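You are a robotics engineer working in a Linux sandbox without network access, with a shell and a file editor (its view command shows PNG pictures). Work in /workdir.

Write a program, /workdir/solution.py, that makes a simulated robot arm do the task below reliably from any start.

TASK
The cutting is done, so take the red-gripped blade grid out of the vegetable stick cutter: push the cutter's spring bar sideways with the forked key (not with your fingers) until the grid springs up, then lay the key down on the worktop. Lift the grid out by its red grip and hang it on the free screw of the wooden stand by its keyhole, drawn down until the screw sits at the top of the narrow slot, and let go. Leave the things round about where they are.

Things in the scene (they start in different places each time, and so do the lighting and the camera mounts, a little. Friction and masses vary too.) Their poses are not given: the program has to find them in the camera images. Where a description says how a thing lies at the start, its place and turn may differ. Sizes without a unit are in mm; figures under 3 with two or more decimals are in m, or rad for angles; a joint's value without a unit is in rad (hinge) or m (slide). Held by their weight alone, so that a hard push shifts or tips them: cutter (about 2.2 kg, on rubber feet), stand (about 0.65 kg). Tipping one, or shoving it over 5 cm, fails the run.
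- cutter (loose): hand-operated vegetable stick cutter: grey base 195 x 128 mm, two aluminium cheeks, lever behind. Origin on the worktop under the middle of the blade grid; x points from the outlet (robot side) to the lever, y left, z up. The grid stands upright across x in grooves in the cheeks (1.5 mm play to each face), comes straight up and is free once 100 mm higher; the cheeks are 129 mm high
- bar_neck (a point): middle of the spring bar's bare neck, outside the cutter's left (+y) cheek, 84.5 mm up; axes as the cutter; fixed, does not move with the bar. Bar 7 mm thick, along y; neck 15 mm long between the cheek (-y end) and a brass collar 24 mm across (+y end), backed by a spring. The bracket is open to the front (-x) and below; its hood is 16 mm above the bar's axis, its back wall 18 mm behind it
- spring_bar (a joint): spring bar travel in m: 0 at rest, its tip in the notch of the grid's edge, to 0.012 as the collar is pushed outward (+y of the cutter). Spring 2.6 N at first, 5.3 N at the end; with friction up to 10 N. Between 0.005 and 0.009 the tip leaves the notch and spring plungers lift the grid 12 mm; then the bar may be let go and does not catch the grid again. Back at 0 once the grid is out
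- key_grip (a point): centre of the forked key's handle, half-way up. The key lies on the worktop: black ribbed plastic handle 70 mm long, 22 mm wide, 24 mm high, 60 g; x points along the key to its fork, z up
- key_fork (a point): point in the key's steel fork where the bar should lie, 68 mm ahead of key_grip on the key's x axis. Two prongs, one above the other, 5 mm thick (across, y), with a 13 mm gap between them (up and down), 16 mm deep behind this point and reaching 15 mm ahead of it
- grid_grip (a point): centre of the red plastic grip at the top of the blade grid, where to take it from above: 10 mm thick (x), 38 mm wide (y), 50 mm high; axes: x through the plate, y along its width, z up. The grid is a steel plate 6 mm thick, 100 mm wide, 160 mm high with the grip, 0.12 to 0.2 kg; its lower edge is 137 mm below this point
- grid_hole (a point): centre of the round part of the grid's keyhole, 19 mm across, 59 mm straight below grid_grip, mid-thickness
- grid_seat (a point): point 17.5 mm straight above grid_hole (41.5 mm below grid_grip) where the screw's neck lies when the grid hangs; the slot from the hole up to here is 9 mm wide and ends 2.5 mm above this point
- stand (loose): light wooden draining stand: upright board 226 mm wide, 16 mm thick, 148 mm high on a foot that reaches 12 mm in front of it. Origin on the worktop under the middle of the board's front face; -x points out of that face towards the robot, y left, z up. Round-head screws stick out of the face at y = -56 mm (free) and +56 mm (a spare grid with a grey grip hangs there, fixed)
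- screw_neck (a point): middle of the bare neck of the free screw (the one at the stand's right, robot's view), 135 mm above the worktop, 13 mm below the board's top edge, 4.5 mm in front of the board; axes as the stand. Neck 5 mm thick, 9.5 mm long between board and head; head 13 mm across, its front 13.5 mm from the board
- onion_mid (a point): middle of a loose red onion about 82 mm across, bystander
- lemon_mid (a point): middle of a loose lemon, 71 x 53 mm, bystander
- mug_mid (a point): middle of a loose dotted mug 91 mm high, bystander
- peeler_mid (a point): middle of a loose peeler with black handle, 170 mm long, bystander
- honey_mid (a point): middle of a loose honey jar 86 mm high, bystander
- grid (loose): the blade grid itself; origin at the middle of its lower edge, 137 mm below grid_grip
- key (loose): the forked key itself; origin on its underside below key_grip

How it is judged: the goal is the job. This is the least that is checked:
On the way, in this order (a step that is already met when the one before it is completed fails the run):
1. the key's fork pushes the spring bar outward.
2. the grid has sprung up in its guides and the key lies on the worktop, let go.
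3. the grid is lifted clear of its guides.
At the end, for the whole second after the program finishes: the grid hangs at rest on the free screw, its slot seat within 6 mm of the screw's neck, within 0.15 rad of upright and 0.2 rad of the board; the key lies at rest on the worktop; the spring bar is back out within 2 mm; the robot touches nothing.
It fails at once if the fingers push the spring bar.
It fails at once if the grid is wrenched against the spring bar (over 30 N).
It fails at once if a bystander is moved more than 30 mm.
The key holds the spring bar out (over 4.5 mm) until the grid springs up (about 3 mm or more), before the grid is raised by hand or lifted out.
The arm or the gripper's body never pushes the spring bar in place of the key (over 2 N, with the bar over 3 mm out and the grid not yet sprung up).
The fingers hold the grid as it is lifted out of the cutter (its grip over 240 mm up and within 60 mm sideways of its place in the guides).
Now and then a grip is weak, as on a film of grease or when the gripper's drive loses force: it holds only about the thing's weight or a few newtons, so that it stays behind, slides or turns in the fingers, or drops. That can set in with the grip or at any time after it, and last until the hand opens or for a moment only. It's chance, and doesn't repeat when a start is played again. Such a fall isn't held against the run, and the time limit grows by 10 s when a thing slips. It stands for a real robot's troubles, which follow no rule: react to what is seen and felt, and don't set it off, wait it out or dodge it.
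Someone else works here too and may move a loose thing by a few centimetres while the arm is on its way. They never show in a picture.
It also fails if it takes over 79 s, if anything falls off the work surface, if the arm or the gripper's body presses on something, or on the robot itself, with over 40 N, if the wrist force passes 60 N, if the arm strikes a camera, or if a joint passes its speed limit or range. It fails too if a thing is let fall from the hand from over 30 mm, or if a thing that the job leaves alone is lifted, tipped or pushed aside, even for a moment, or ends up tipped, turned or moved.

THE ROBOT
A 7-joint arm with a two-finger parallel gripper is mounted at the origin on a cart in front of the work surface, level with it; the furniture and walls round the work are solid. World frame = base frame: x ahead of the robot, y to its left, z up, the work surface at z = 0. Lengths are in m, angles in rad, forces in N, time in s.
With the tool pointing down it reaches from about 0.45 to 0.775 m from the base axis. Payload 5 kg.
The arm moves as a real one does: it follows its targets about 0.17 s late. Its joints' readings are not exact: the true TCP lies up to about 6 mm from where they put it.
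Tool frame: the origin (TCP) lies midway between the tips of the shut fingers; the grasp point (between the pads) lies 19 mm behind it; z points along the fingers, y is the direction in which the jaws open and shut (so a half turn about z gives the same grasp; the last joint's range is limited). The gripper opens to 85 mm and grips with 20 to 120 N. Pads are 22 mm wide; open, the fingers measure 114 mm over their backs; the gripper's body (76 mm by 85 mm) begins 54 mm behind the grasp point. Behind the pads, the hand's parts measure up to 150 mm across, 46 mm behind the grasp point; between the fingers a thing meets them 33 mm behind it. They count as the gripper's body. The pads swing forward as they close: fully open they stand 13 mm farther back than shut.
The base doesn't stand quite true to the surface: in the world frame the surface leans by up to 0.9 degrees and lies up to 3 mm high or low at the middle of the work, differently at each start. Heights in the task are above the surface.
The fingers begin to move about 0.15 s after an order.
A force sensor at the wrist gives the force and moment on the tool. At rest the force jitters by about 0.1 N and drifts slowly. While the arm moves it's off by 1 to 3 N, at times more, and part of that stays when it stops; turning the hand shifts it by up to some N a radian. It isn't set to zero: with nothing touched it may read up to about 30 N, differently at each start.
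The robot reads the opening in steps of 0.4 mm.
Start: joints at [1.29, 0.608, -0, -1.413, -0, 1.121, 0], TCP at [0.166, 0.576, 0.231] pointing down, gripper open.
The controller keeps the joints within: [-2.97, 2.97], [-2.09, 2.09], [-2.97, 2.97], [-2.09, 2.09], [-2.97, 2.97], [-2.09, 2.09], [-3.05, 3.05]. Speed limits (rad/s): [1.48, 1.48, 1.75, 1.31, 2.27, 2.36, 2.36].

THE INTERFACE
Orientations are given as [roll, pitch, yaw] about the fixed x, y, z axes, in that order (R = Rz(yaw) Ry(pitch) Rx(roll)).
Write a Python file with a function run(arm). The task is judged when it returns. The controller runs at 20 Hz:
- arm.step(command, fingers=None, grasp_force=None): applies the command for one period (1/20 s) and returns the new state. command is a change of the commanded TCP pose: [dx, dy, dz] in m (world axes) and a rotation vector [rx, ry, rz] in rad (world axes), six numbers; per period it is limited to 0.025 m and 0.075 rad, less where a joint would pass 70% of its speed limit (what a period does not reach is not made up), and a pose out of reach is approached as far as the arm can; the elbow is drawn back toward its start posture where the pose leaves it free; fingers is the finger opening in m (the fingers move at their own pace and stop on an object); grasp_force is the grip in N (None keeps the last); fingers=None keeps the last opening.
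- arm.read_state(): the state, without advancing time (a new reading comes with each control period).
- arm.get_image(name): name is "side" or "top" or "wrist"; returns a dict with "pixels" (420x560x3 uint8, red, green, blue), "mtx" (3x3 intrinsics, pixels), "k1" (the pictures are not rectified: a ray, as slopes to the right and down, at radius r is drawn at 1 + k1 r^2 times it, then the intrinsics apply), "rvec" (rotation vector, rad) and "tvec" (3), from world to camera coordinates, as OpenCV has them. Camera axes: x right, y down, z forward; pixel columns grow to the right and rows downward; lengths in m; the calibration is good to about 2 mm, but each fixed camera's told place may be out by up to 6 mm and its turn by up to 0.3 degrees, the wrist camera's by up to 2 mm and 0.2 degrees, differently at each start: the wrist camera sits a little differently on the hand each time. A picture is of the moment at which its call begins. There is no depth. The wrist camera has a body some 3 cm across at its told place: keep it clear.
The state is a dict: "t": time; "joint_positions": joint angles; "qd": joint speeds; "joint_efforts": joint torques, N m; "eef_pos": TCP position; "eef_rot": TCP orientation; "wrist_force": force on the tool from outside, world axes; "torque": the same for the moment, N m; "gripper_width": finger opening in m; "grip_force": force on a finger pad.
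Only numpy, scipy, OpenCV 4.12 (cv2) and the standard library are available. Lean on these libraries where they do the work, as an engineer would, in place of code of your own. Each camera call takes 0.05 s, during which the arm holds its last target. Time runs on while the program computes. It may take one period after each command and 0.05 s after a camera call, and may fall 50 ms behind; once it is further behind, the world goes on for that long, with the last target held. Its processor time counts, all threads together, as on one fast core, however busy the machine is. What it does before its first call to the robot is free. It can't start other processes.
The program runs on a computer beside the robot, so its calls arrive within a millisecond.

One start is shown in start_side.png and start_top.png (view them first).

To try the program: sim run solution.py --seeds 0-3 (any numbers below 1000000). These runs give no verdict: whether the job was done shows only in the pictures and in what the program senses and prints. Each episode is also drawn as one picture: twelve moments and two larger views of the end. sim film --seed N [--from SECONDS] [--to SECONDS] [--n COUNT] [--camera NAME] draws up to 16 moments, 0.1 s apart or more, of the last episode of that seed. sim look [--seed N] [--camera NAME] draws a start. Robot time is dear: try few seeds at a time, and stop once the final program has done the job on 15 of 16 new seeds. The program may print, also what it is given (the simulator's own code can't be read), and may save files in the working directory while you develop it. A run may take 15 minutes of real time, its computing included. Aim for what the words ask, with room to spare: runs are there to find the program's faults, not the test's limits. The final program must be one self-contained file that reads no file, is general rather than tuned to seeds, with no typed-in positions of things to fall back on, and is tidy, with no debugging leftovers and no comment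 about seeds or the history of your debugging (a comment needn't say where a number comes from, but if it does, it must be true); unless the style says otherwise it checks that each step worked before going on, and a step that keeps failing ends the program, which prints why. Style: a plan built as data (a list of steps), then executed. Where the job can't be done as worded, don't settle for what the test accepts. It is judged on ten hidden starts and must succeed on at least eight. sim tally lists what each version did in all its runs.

```bash
cd /workdir; ls -la; sim --help; nproc; python3 -c "import cv2,scipy;print(cv2.__version__,scipy.__version__)"
```

View /workdir/start_side.png

View /workdir/start_top.png

```text
total 764
drwxr-xr-x  3 agent agent   4096 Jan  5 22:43 .
drwxr-xr-x 23 root  root    4096 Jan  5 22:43 ..
drwxr-xr-x  2 agent agent   4096 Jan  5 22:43 pics
-rw-r--r--  1 agent agent 398473 Jan  1  1970 start_side.png
-rw-r--r--  1 agent agent 364899 Jan  1  1970 start_top.png
usage: sim [-h] {run,look,film,tally} ...

positional arguments:
  {run,look,film,tally}

options:
  -h, --help            show this help message and exit
4
4.12.0 1.16.1
```

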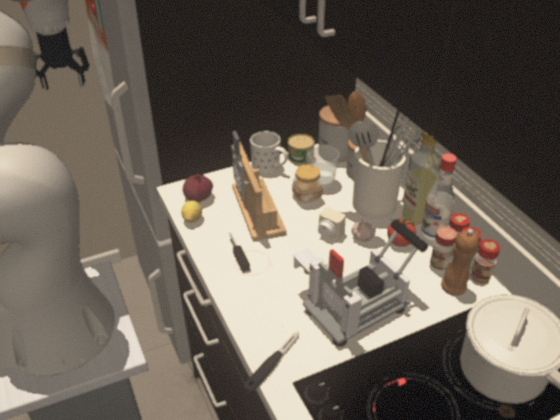

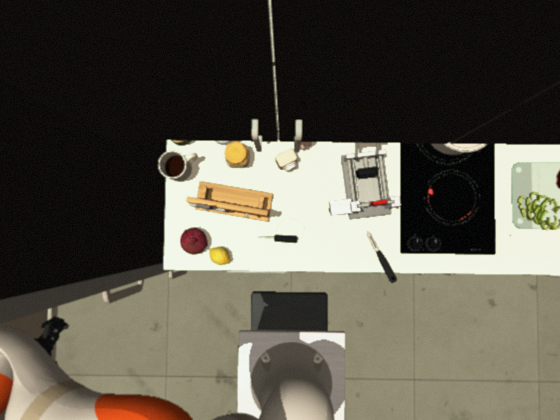

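```bash
cd /workdir; for c in run look film tally; do sim $c --help; done; ls pics; for s in 1 2 3; do sim look --seed $s; done; ls pics
```

```text
usage: sim run [-h] [--seeds SEEDS] [--film] program

positional arguments:
  program

options:
  -h, --help     show this help message and exit
  --seeds SEEDS
  --film
usage: sim look [-h] [--seed SEED] [--camera CAMERA]

options:
  -h, --help       show this help message and exit
  --seed SEED
  --camera CAMERA
usage: sim film [-h] [--seed SEED] [--from START] [--to STOP] [--n N]
                [--camera CAMERA]

options:
  -h, --help       show this help message and exit
  --seed SEED
  --from START
  --to STOP
  --n N
  --camera CAMERA
usage: sim tally [-h] [program]

positional arguments:
  program

options:
  -h, --help  show this help message and exit
picture: /workdir/pics/look_1.png
picture: /workdir/pics/look_2.png
picture: /workdir/pics/look_3.png
look_1.png
look_2.png
look_3.png
```

View /workdir/pics/look_1.png

View /workdir/pics/look_2.png

View /workdir/pics/look_3.png

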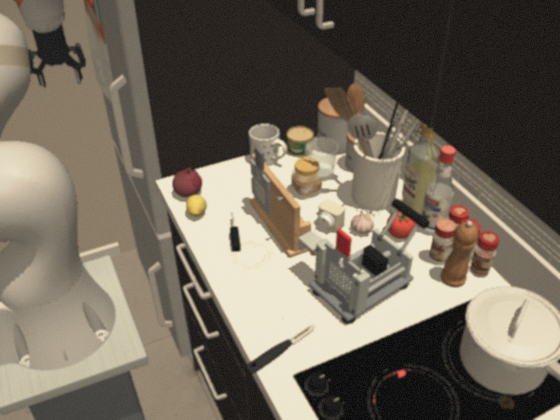

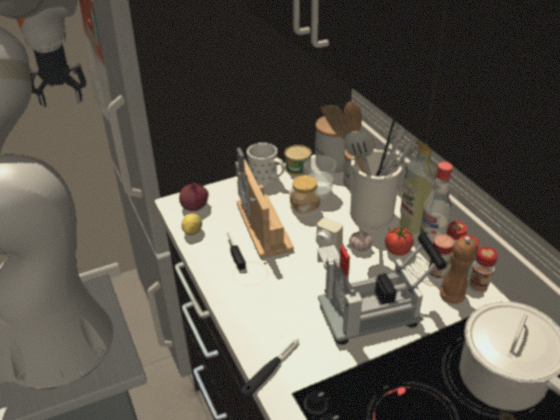

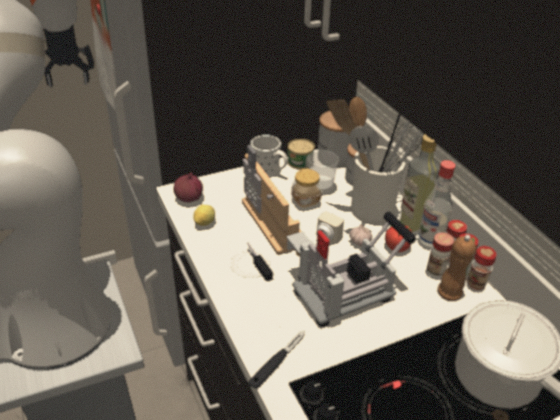

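```bash
cd /workdir; mkdir -p d; cat > p0.py <<'E'
import numpy as np, cv2, pickle, time
def run(arm):
    s=arm.read_state(); print(s)
    out={}
    for n in ['side','top','wrist']:
        im=arm.get_image(n); out[n]=im
        R=cv2.Rodrigues(np.array(im['rvec']))[0]
        print(n,im['mtx'],im['k1'],'\n',R.T.round(3),-R.T@np.array(im['tvec']), list(im))
    out['s']=s
    pickle.dump(out,open('/workdir/d/start_%d.pkl'%(time.time()*1000),'wb'))
E
time sim run p0.py --seeds 0; ls d pics
```

```text
seed 0: ran (1.45 s)
  peaks (forces smoothed over 0.04 s; joint_speed as a share of its limit): {'wrist_N': 0.03, 'joint_speed': 0.0}
  printed:
    {'t': 0.0, 'joint_positions': array([ 1.28998731e+00,  6.07793140e-01,  2.43633139e-05, -1.41319479e+00,
            1.06577153e-07,  1.12056561e+00,  2.39334093e-05]), 'qd': array([-0.00301067, -0.00132476, -0.00215033, -0.00015505,  0.00120107,
            0.00437683,  0.00039274]), 'joint_efforts': array([-1.88703182e-01, -5.83376298e+01, -4.53961012e-01,  2.38893201e+01,
           -6.58362689e-01,  1.27428734e-02,  2.42301674e-02]), 'eef_pos': array([0.16626691, 0.57650395, 0.23132709]), 'eef_rot': array([-3.14157864e+00, -3.91187308e-05,  1.28998333e+00]), 'wrist_force': array([  3.63248532,   6.86920168, -11.49874012]), 'torque': array([ 0.17093454, -0.21975884, -0.08054693]), 'grip_force': 0.0, 'gripper_width': 0.0855}
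    side [[591.64479909   0.         277.94375945]
     [  0.         591.64479909 211.59127943]
     [  0.           0.           1.        ]] -0.1315528138627443 
     [[ 0.895 -0.291  0.338]
     [-0.445 -0.543  0.712]
     [-0.023 -0.788 -0.616]] [ 0.0761896  -0.91957206  0.93132602] ['pixels', 'mtx', 'k1', 'rvec', 'tvec']
    top [[474.90310718   0.         283.36786131]
     [  0.         474.90310718 208.55340023]
     [  0.           0.           1.        ]] 0.004592917922884201 
     [[ 0.003 -0.999  0.052]
     [-1.    -0.002  0.007]
     [-0.007 -0.052 -0.999]] [0.46894877 0.0305494  1.43808725] ['pixels', 'mtx', 'k1', 'rvec', 'tvec']
    wrist [[339.03147757   0.         284.10305028]
     [  0.         339.03147757 210.20365279]
     [  0.           0.           1.        ]] -0.05554035500219009 
     [[ 0.961 -0.263 -0.087]
     [-0.277 -0.912 -0.302]
     [ 0.001  0.315 -0.949]] [0.18593733 0.65552887 0.37569726] ['pixels', 'mtx', 'k1', 'rvec', 'tvec']
1 run
d:
start_1799215329965.pkl

pics:
look_1.png
look_2.png
look_3.png

real	0m5.813s
user	0m0.023s
sys	0m0.007s
```

```bash
cd /workdir; cat > v0.py <<'E'
import pickle,glob,cv2,numpy as np
from scipy.spatial.transform import Rotation as Ro
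d=pickle.load(open(sorted(glob.glob('d/start*'))[0],'rb'))
s=d['s'];Rt=Ro.from_euler('xyz',s['eef_rot']).as_matrix()
im=d['wrist'];R=cv2.Rodrigues(np.array(im['rvec']))[0];c=-R.T@im['tvec']
print(Rt.T@R.T,Rt.T@(c-s['eef_pos']))
a=cv2.resize(d['top']['pixels'][120:300,150:420],None,fx=4,fy=4,interpolation=cv2.INTER_CUBIC)
b=cv2.resize(d['side']['pixels'][120:360,180:450],None,fx=4,fy=4,interpolation=cv2.INTER_CUBIC)
cv2.imwrite('pics/a.png',np.vstack([a,b])[...,::-1]);cv2.imwrite('pics/b.png',im['pixels'][...,::-1])
E
python3 v0.py
```

View /workdir/pics/a.png

View /workdir/pics/b.png

```text
[[ 2.34781114e-04 -9.49238231e-01 -3.14557985e-01]
 [ 9.99999815e-01  4.60863068e-05  6.07309925e-04]
 [-5.61984983e-04 -3.14558069e-01  9.49238066e-01]] [ 0.0813866  -0.0030028  -0.14436695]
```

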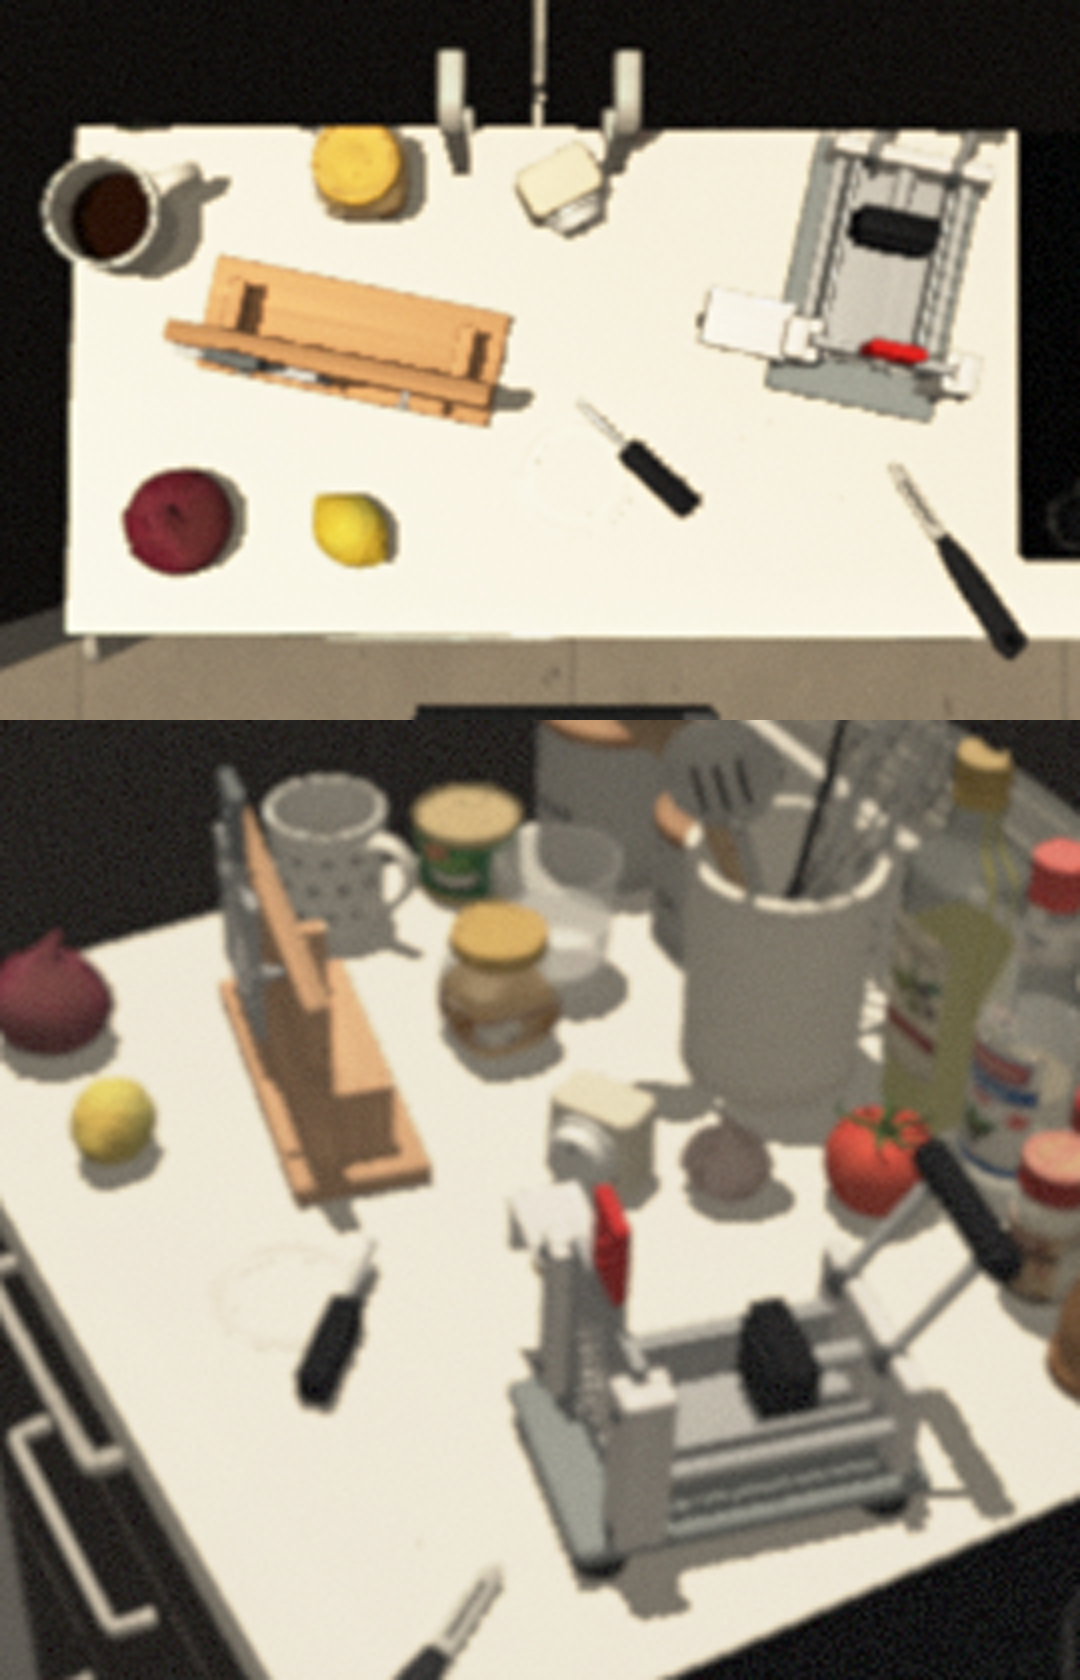

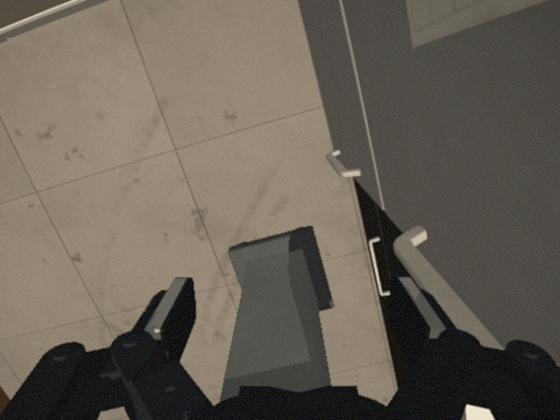

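```bash
cd /workdir; cat > v1.py <<'E'
import pickle,glob,cv2,numpy as np
d=pickle.load(open(sorted(glob.glob('d/start*'))[0],'rb'))
o=[]
for n in ['side','top']:
    a=(255*(d[n]['pixels']/255.)**0.55).astype(np.uint8)
    o.append(cv2.resize(a,None,fx=2,fy=2,interpolation=cv2.INTER_CUBIC))
cv2.imwrite('pics/a.png',np.vstack(o)[...,::-1])
E
python3 v1.py
```

View /workdir/pics/a.png

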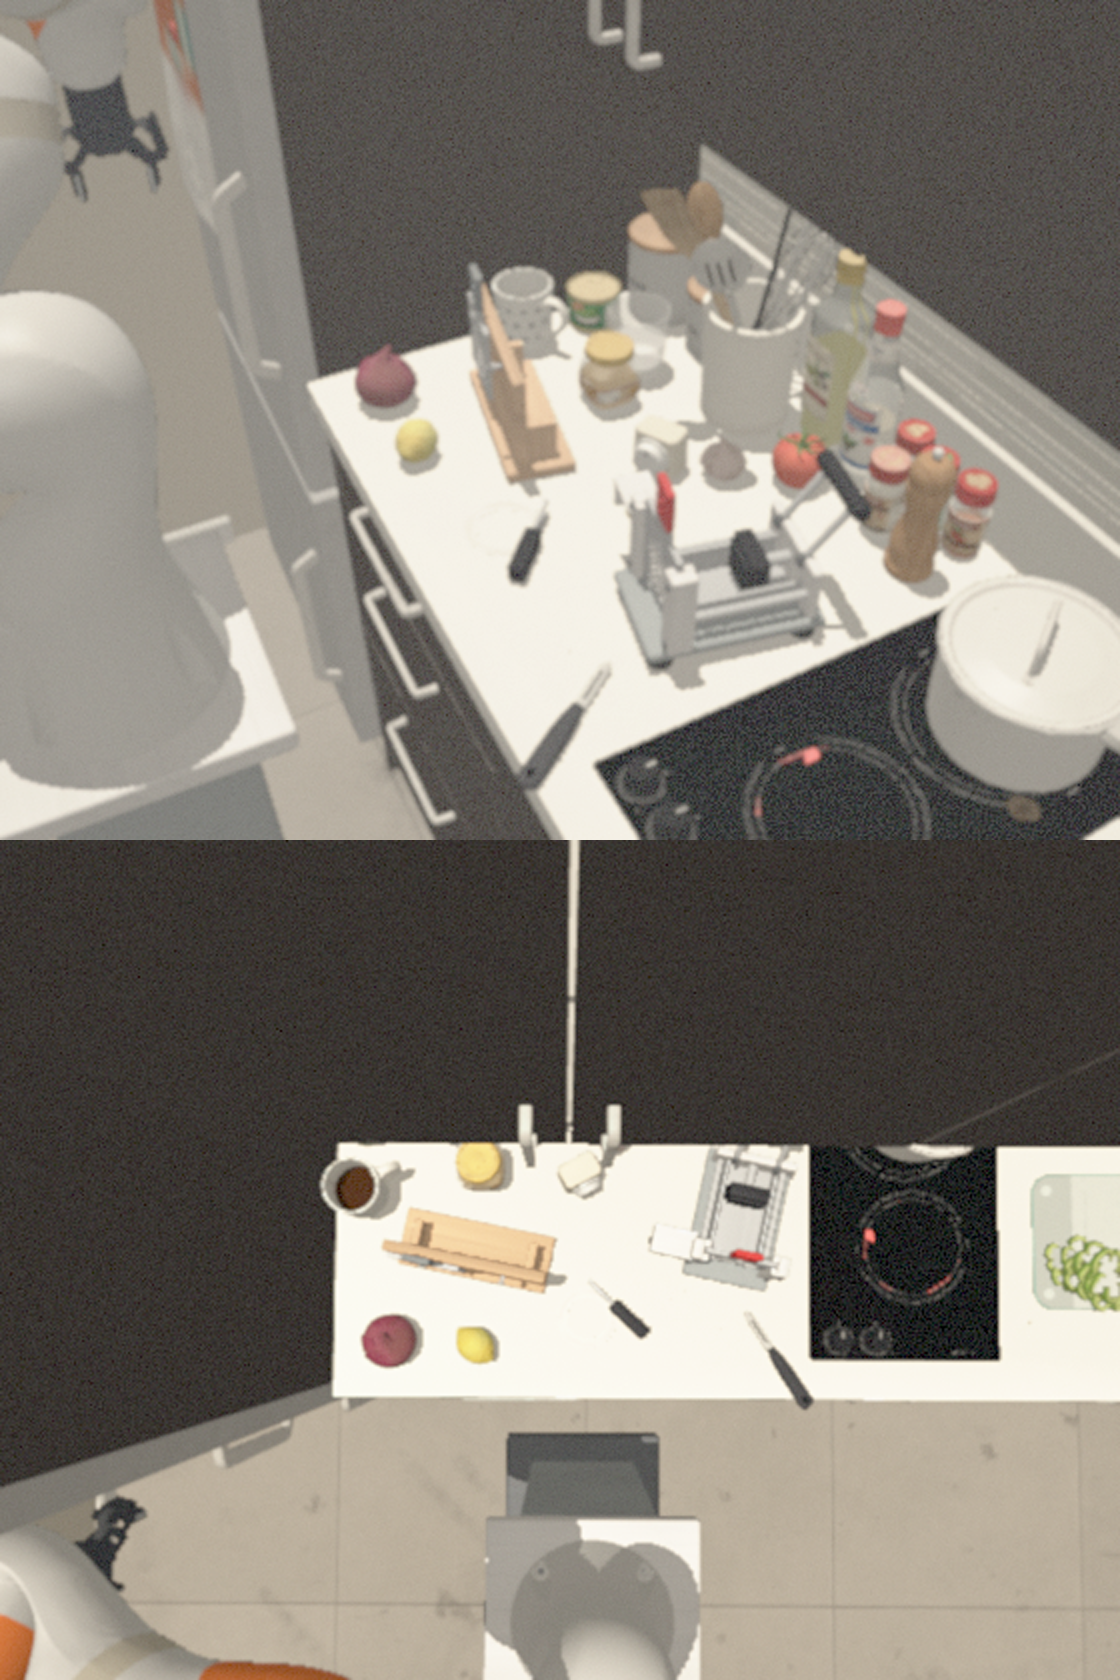

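```bash
cd /workdir; cat > u.py <<'E'
import pickle,glob,cv2,numpy as np
np.set_printoptions(precision=4,suppress=True,linewidth=150)
def ray(im,uv):
    R=cv2.Rodrigues(np.array(im['rvec']))[0];c=-R.T@im['tvec']
    p=cv2.undistortPoints(np.array(uv,float).reshape(1,1,2),im['mtx'],np.array([im['k1'],0,0,0]))[0,0]
    d=R.T@np.r_[p,1];return c,d/np.linalg.norm(d)
def tri(obs):
    A=0;b=0
    for im,uv in obs:
        c,d=ray(im,uv);M=np.eye(3)-np.outer(d,d);A=A+M;b=b+M@c
    p=np.linalg.solve(A,b);return p,[np.linalg.norm(proj(im,p)[0]-uv).round(1) for im,uv in obs]
def proj(im,P):
    return cv2.projectPoints(np.array(P,float).reshape(-1,3),np.array(im['rvec']),np.array(im['tvec']),im['mtx'],np.array([im['k1'],0,0,0]))[0][:,0]
def plane(im,uv,ax,v):
    c,d=ray(im,uv);return c+d*(v-c[ax])/d[ax]
E
cat > v2.py <<'E'
from u import *
d=pickle.load(open(sorted(glob.glob('d/start*'))[0],'rb'))
S=lambda x,y:(d['side'],np.array([x/2,y/2]));T=lambda x,y:(d['top'],np.array([x/2,(y-840)/2]))
print('h1',tri([S(634,63),T(614,1143)]));print('h2',tri([S(596,38),T(526,1143)]))
print('h1 base',tri([S(660,58),T(614,1122)]))
print('fridge handle top',tri([S(220,197),T(222,1462),(d['wrist'],np.array([402,244]))]))
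print('corner',tri([S(309,385),T(333,1396)]))
print('door',plane(*S(313,497),1,0.44),plane(*S(258,0),1,0.42),plane(*S(195,0),1,0.44))
print('cab edge',plane(*T(570,1143),0,0.63),plane(*T(570,1143),0,0.62))
print('grip',tri([S(664,485),T(746,1255)]))
print('lever',plane(*S(845,480),1,-0.22))
E
python3 v2.py
```

```text
h1 (array([ 0.6159, -0.0031,  0.5273]), [np.float64(6.5), np.float64(6.3)])
h2 (array([0.6183, 0.0808, 0.524 ]), [np.float64(5.0), np.float64(5.1)])
h1 base (array([ 0.6393, -0.0045,  0.5278]), [np.float64(4.7), np.float64(4.6)])
fridge handle top (array([0.2617, 0.5259, 0.1961]), [np.float64(16.1), np.float64(15.7), np.float64(69.4)])
corner (array([ 0.3321,  0.3933, -0.0028]), [np.float64(0.5), np.float64(0.4)])
door [ 0.3146  0.44   -0.235 ] [0.3548 0.42   0.5134] [0.2877 0.44   0.521 ]
cab edge [0.63   0.0341 0.5092] [0.62   0.0339 0.5669]
grip (array([ 0.5352, -0.1955,  0.188 ]), [np.float64(1.3), np.float64(1.0)])
lever [ 0.7378 -0.22    0.1299]
```

```bash
cd /workdir; cat > mot.txt <<'E'
import numpy as np, cv2, pickle, time
from scipy.spatial.transform import Rotation as Ro
from scipy.interpolate import PchipInterpolator
np.set_printoptions(precision=4,suppress=True,linewidth=150)
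VQ=np.array([1.48,1.48,1.31,2.36,2.36])
def ik(P):
    r=np.hypot(P[:,0],P[:,1]);h=P[:,2]+0.2994-0.36;d=np.hypot(r,h)
    q4=np.arccos(np.clip((d*d-.42**2-.16)/(2*.42*.4),-1,1))
    q2=np.arctan2(r,h)-np.arctan2(.4*np.sin(q4),.42+.4*np.cos(q4));q1=np.arctan2(P[:,1],P[:,0])
    return np.c_[q1,q2,q4,np.pi-q2-q4,q1-P[:,3]]
def rot(y): return Ro.from_euler('xyz',[np.pi,0,y])
class M:
    def __init__(s,arm):
        s.arm=arm;s.s=arm.read_state();s.sync();s.log=[]
    def pose(s): return np.r_[s.s['eef_pos'],s.s['eef_rot'][2]]
    def sync(s): s.c=s.pose()
    def to(s,p,**k):
        d=p-s.c;s.s=s.arm.step(np.r_[d[:3],0,0,d[3]],**k);s.c=p.copy()
    def wait(s,t,**k):
        for i in range(round(t*20)): s.to(s.c,**k)
    def move(s,*W,v=0.35):
        W=np.vstack([s.c,*W]);L=np.r_[0,np.cumsum(np.linalg.norm(np.diff(W,axis=0)*[1,1,1,.2],axis=1)+1e-6)]
        P=PchipInterpolator(L,W)(np.linspace(0,L[-1],100))
        dt=np.maximum((abs(np.diff(ik(P),axis=0))/VQ/.6).max(1),np.maximum(np.linalg.norm(np.diff(P[:,:3],axis=0),axis=1)/v,abs(np.diff(P[:,3]))/1.4))
        T=np.r_[0,np.cumsum(dt)];n=int(np.ceil(T[-1]*20));u=np.cumsum(np.convolve(np.ones(n),np.ones(6)));u=u/u[-1]*T[-1]
        for t in u: s.to(np.array([np.interp(t,T,P[:,k]) for k in range(4)]))
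    def snap(s,tag,cams=('wrist',)):
        for c in cams:
            st=s.arm.read_state();im=s.arm.get_image(c);s.log.append((tag,c,im,st))
        print(tag,'t %.2f'%st['t'],'err',(s.pose()-s.c)*1000,'F',st['wrist_force'],'q',st['joint_positions'])
    def save(s,n): pickle.dump(s.log,open('/workdir/d/%s_%d.pkl'%(n,time.time()*1000),'wb'))
E
cat mot.txt > p1.py; cat >> p1.py <<'E'
def run(arm):
    m=M(arm);m.snap('start',('top','side'))
    m.move([.12,.42,.30,1.4],[.22,.26,.33,1.2],[.40,.08,.30,.5]);m.wait(.5);m.snap('a',('wrist','side'))
    for i,p in enumerate([[.45,0,.2,.8],[.45,-.12,.22,-.2],[.47,-.11,.17,-.2],[.48,-.15,.25,-.2],[.42,-.14,.22,1.37],[.535,-.195,.25,1.37],[.45,0,.25,1.37],[.44,.15,.2,1.37],[.50,.14,.19,1.37],[.48,.15,.2,-.2],[.44,.15,.2,-1.77],[.50,.14,.19,-1.77]]):
        m.move(p);m.wait(.5);m.snap('v%d'%i)
    m.save('p1')
E
sim run p1.py --seeds 0
cat > sheet.py <<'E'
import sys;from u import *
L=pickle.load(open(sorted(glob.glob('d/%s*'%sys.argv[1]))[-1],'rb'))
L=[l for l in L if l[1]=='wrist']
o=[]
for t,c,im,s in L[int(sys.argv[2]):int(sys.argv[3])]:
    a=im['pixels'].copy();cv2.putText(a,t,(5,20),0,.7,(0,0,255),2);o.append(a)
while len(o)%3:o.append(o[0]*0)
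cv2.imwrite('pics/a.png',np.vstack([np.hstack(o[i:i+3]) for i in range(0,len(o),3)])[...,::-1])
E
python3 sheet.py p1 1 13
```

View /workdir/pics/a.png

```text
seed 0: ran (21.0 s)
  peaks (forces smoothed over 0.04 s; joint_speed as a share of its limit): {'wrist_N': 2.21, 'joint_speed': 0.58}
  printed:
    start t 0.05 err [0. 0. 0. 0.] F [  3.6372   6.8552 -11.496 ] q [ 1.29    0.6078 -0.     -1.4132  0.      1.1206 -0.    ]
    a t 2.85 err [-0.0631  0.0505  0.024   0.3764] F [  3.7937   6.6672 -11.6442] q [ 0.6071  0.1298 -0.4457 -1.9129  0.0622  1.1123 -0.3631]
    v0 t 4.05 err [-0.0356  0.0598  0.0737 -0.2298] F [  3.6003   6.9996 -11.5307] q [ 0.2851  0.363  -0.3431 -1.9185  0.1549  0.8855 -0.9354]
    v1 t 5.60 err [-0.0116  0.0586 -0.0423  0.4655] F [  3.8903   6.4251 -11.6935] q [ 0.1109  0.3771 -0.4558 -1.8547  0.1999  0.9548 -0.2338]
    v2 t 6.60 err [-0.0303 -0.0346  0.0525  0.0067] F [  3.8853   6.3822 -11.407 ] q [ 0.021   0.475  -0.3168 -1.8464  0.1908  0.8498 -0.1894]
    v3 t 7.70 err [-0.0029  0.0266 -0.0846  0.0129] F [  4.1969   6.6319 -11.7923] q [-0.1054  0.3918 -0.2518 -1.7132  0.1099  1.0505 -0.1936]
    v4 t 9.65 err [ 0.0264 -0.0068  0.0121 -0.4257] F [  3.6762   6.6985 -11.582 ] q [-0.3767  0.3005  0.0647 -1.92   -0.024   0.9217 -1.6699]
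    v5 t 11.00 err [-0.0443  0.0126 -0.0224  0.0152] F [  3.4191   7.0869 -11.6034] q [-0.3748  0.5225  0.0361 -1.5003 -0.02    1.1191 -1.7048]
    v6 t 12.45 err [ 0.0362 -0.0943 -0.0083  0.0684] F [  3.2241   7.0402 -11.4621] q [-0.0756  0.2729  0.0886 -1.8667 -0.0283  1.0032 -1.345 ]
    v7 t 13.75 err [ 0.0128 -0.0895  0.0332  0.0298] F [  3.4868   6.7874 -11.5557] q [ 0.2243  0.3772  0.1269 -1.8757 -0.0599  0.8923 -0.9901]
    v8 t 14.75 err [-0.081  -0.0103  0.003  -0.0002] F [  3.2879   6.845  -11.6705] q [ 0.2107  0.4958  0.0818 -1.7206 -0.0487  0.9272 -1.058 ]
    v9 t 16.70 err [ 0.0033 -0.0265 -0.0107  0.4688] F [  4.0984   6.5075 -11.7991] q [ 0.4564  0.4553 -0.1971 -1.7627  0.1073  0.9341  0.4144]
    v10 t 18.65 err [ 0.0036 -0.0119 -0.0112  0.4676] F [  3.6067   5.8865 -11.5288] q [ 0.6274  0.3959 -0.367  -1.8757  0.1773  0.9017  1.9454]
    v11 t 19.65 err [-0.0764  0.0003  0.0003  0.0177] F [  3.44     6.2243 -11.4425] q [ 0.4784  0.5081 -0.271  -1.7205  0.1626  0.935   1.9132]
seed 0 drawn, picture: /workdir/pics/film_2_0.png
1 run
```

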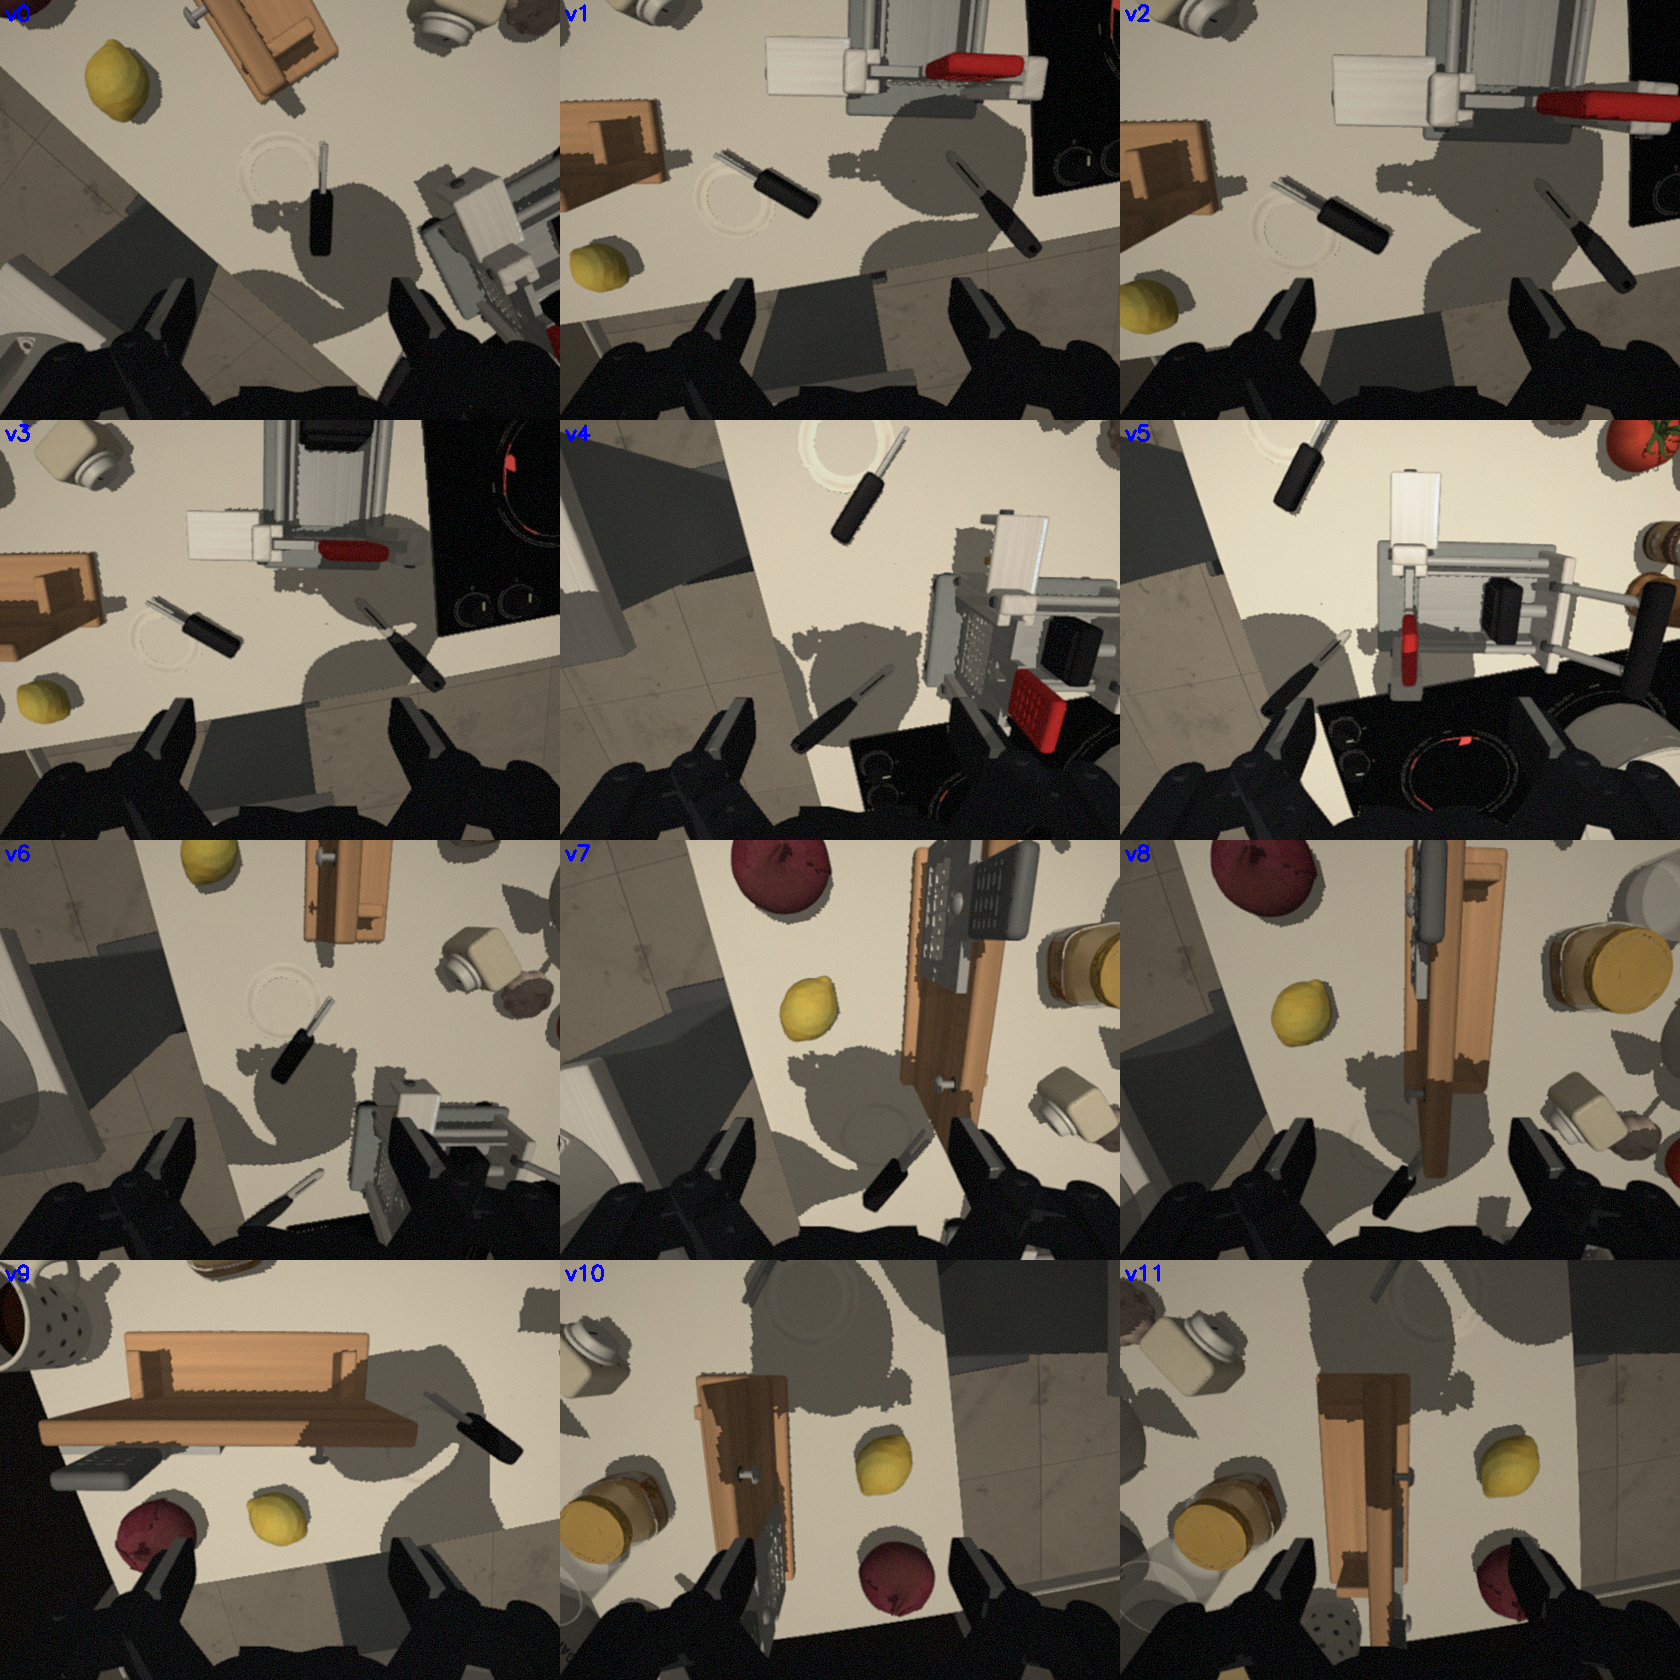

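```bash
cd /workdir; cat > zoom.py <<'E'
import sys;from u import *
def zoom(im,x0,y0,w,h,f,g=.7):
    a=(255*(im['pixels']/255.)**g).astype(np.uint8)
    a=cv2.warpAffine(a,np.array([[f,0,-x0*f],[0,f,-y0*f]],float),(w*f,h*f),flags=cv2.INTER_CUBIC)
    for x in range(-(-x0//20)*20,x0+w,20): cv2.line(a,((x-x0)*f,0),((x-x0)*f,8),(0,0,255));cv2.putText(a,str(x),((x-x0)*f-10,20),0,.4,(0,0,255))
    for y in range(-(-y0//20)*20,y0+h,20): cv2.line(a,(0,(y-y0)*f),(8,(y-y0)*f),(0,0,255));cv2.putText(a,str(y),(10,(y-y0)*f+4),0,.4,(0,0,255))
    return a
def grid(o,n,fn='pics/a.png'):
    o=list(o)
    while len(o)%n:o.append(o[0]*0)
    cv2.imwrite(fn,np.vstack([np.hstack(o[i:i+n]) for i in range(0,len(o),n)])[...,::-1])
def load(n,i=-1): return {(t if c=='wrist' else t+c):dict(im,s=s) for t,c,im,s in pickle.load(open(sorted(glob.glob('d/%s*'%n))[i],'rb'))}
if __name__=='__main__':
    L=load('p1')
    grid([zoom(L['v1'],190,0,300,150,5),zoom(L['v2'],200,10,300,150,5)],1)
    grid([zoom(L['v4'],350,70,180,280,4),zoom(L['v5'],235,30,180,280,4)],2,'pics/b.png')
E
python3 zoom.py
```

View /workdir/pics/a.png

View /workdir/pics/b.png

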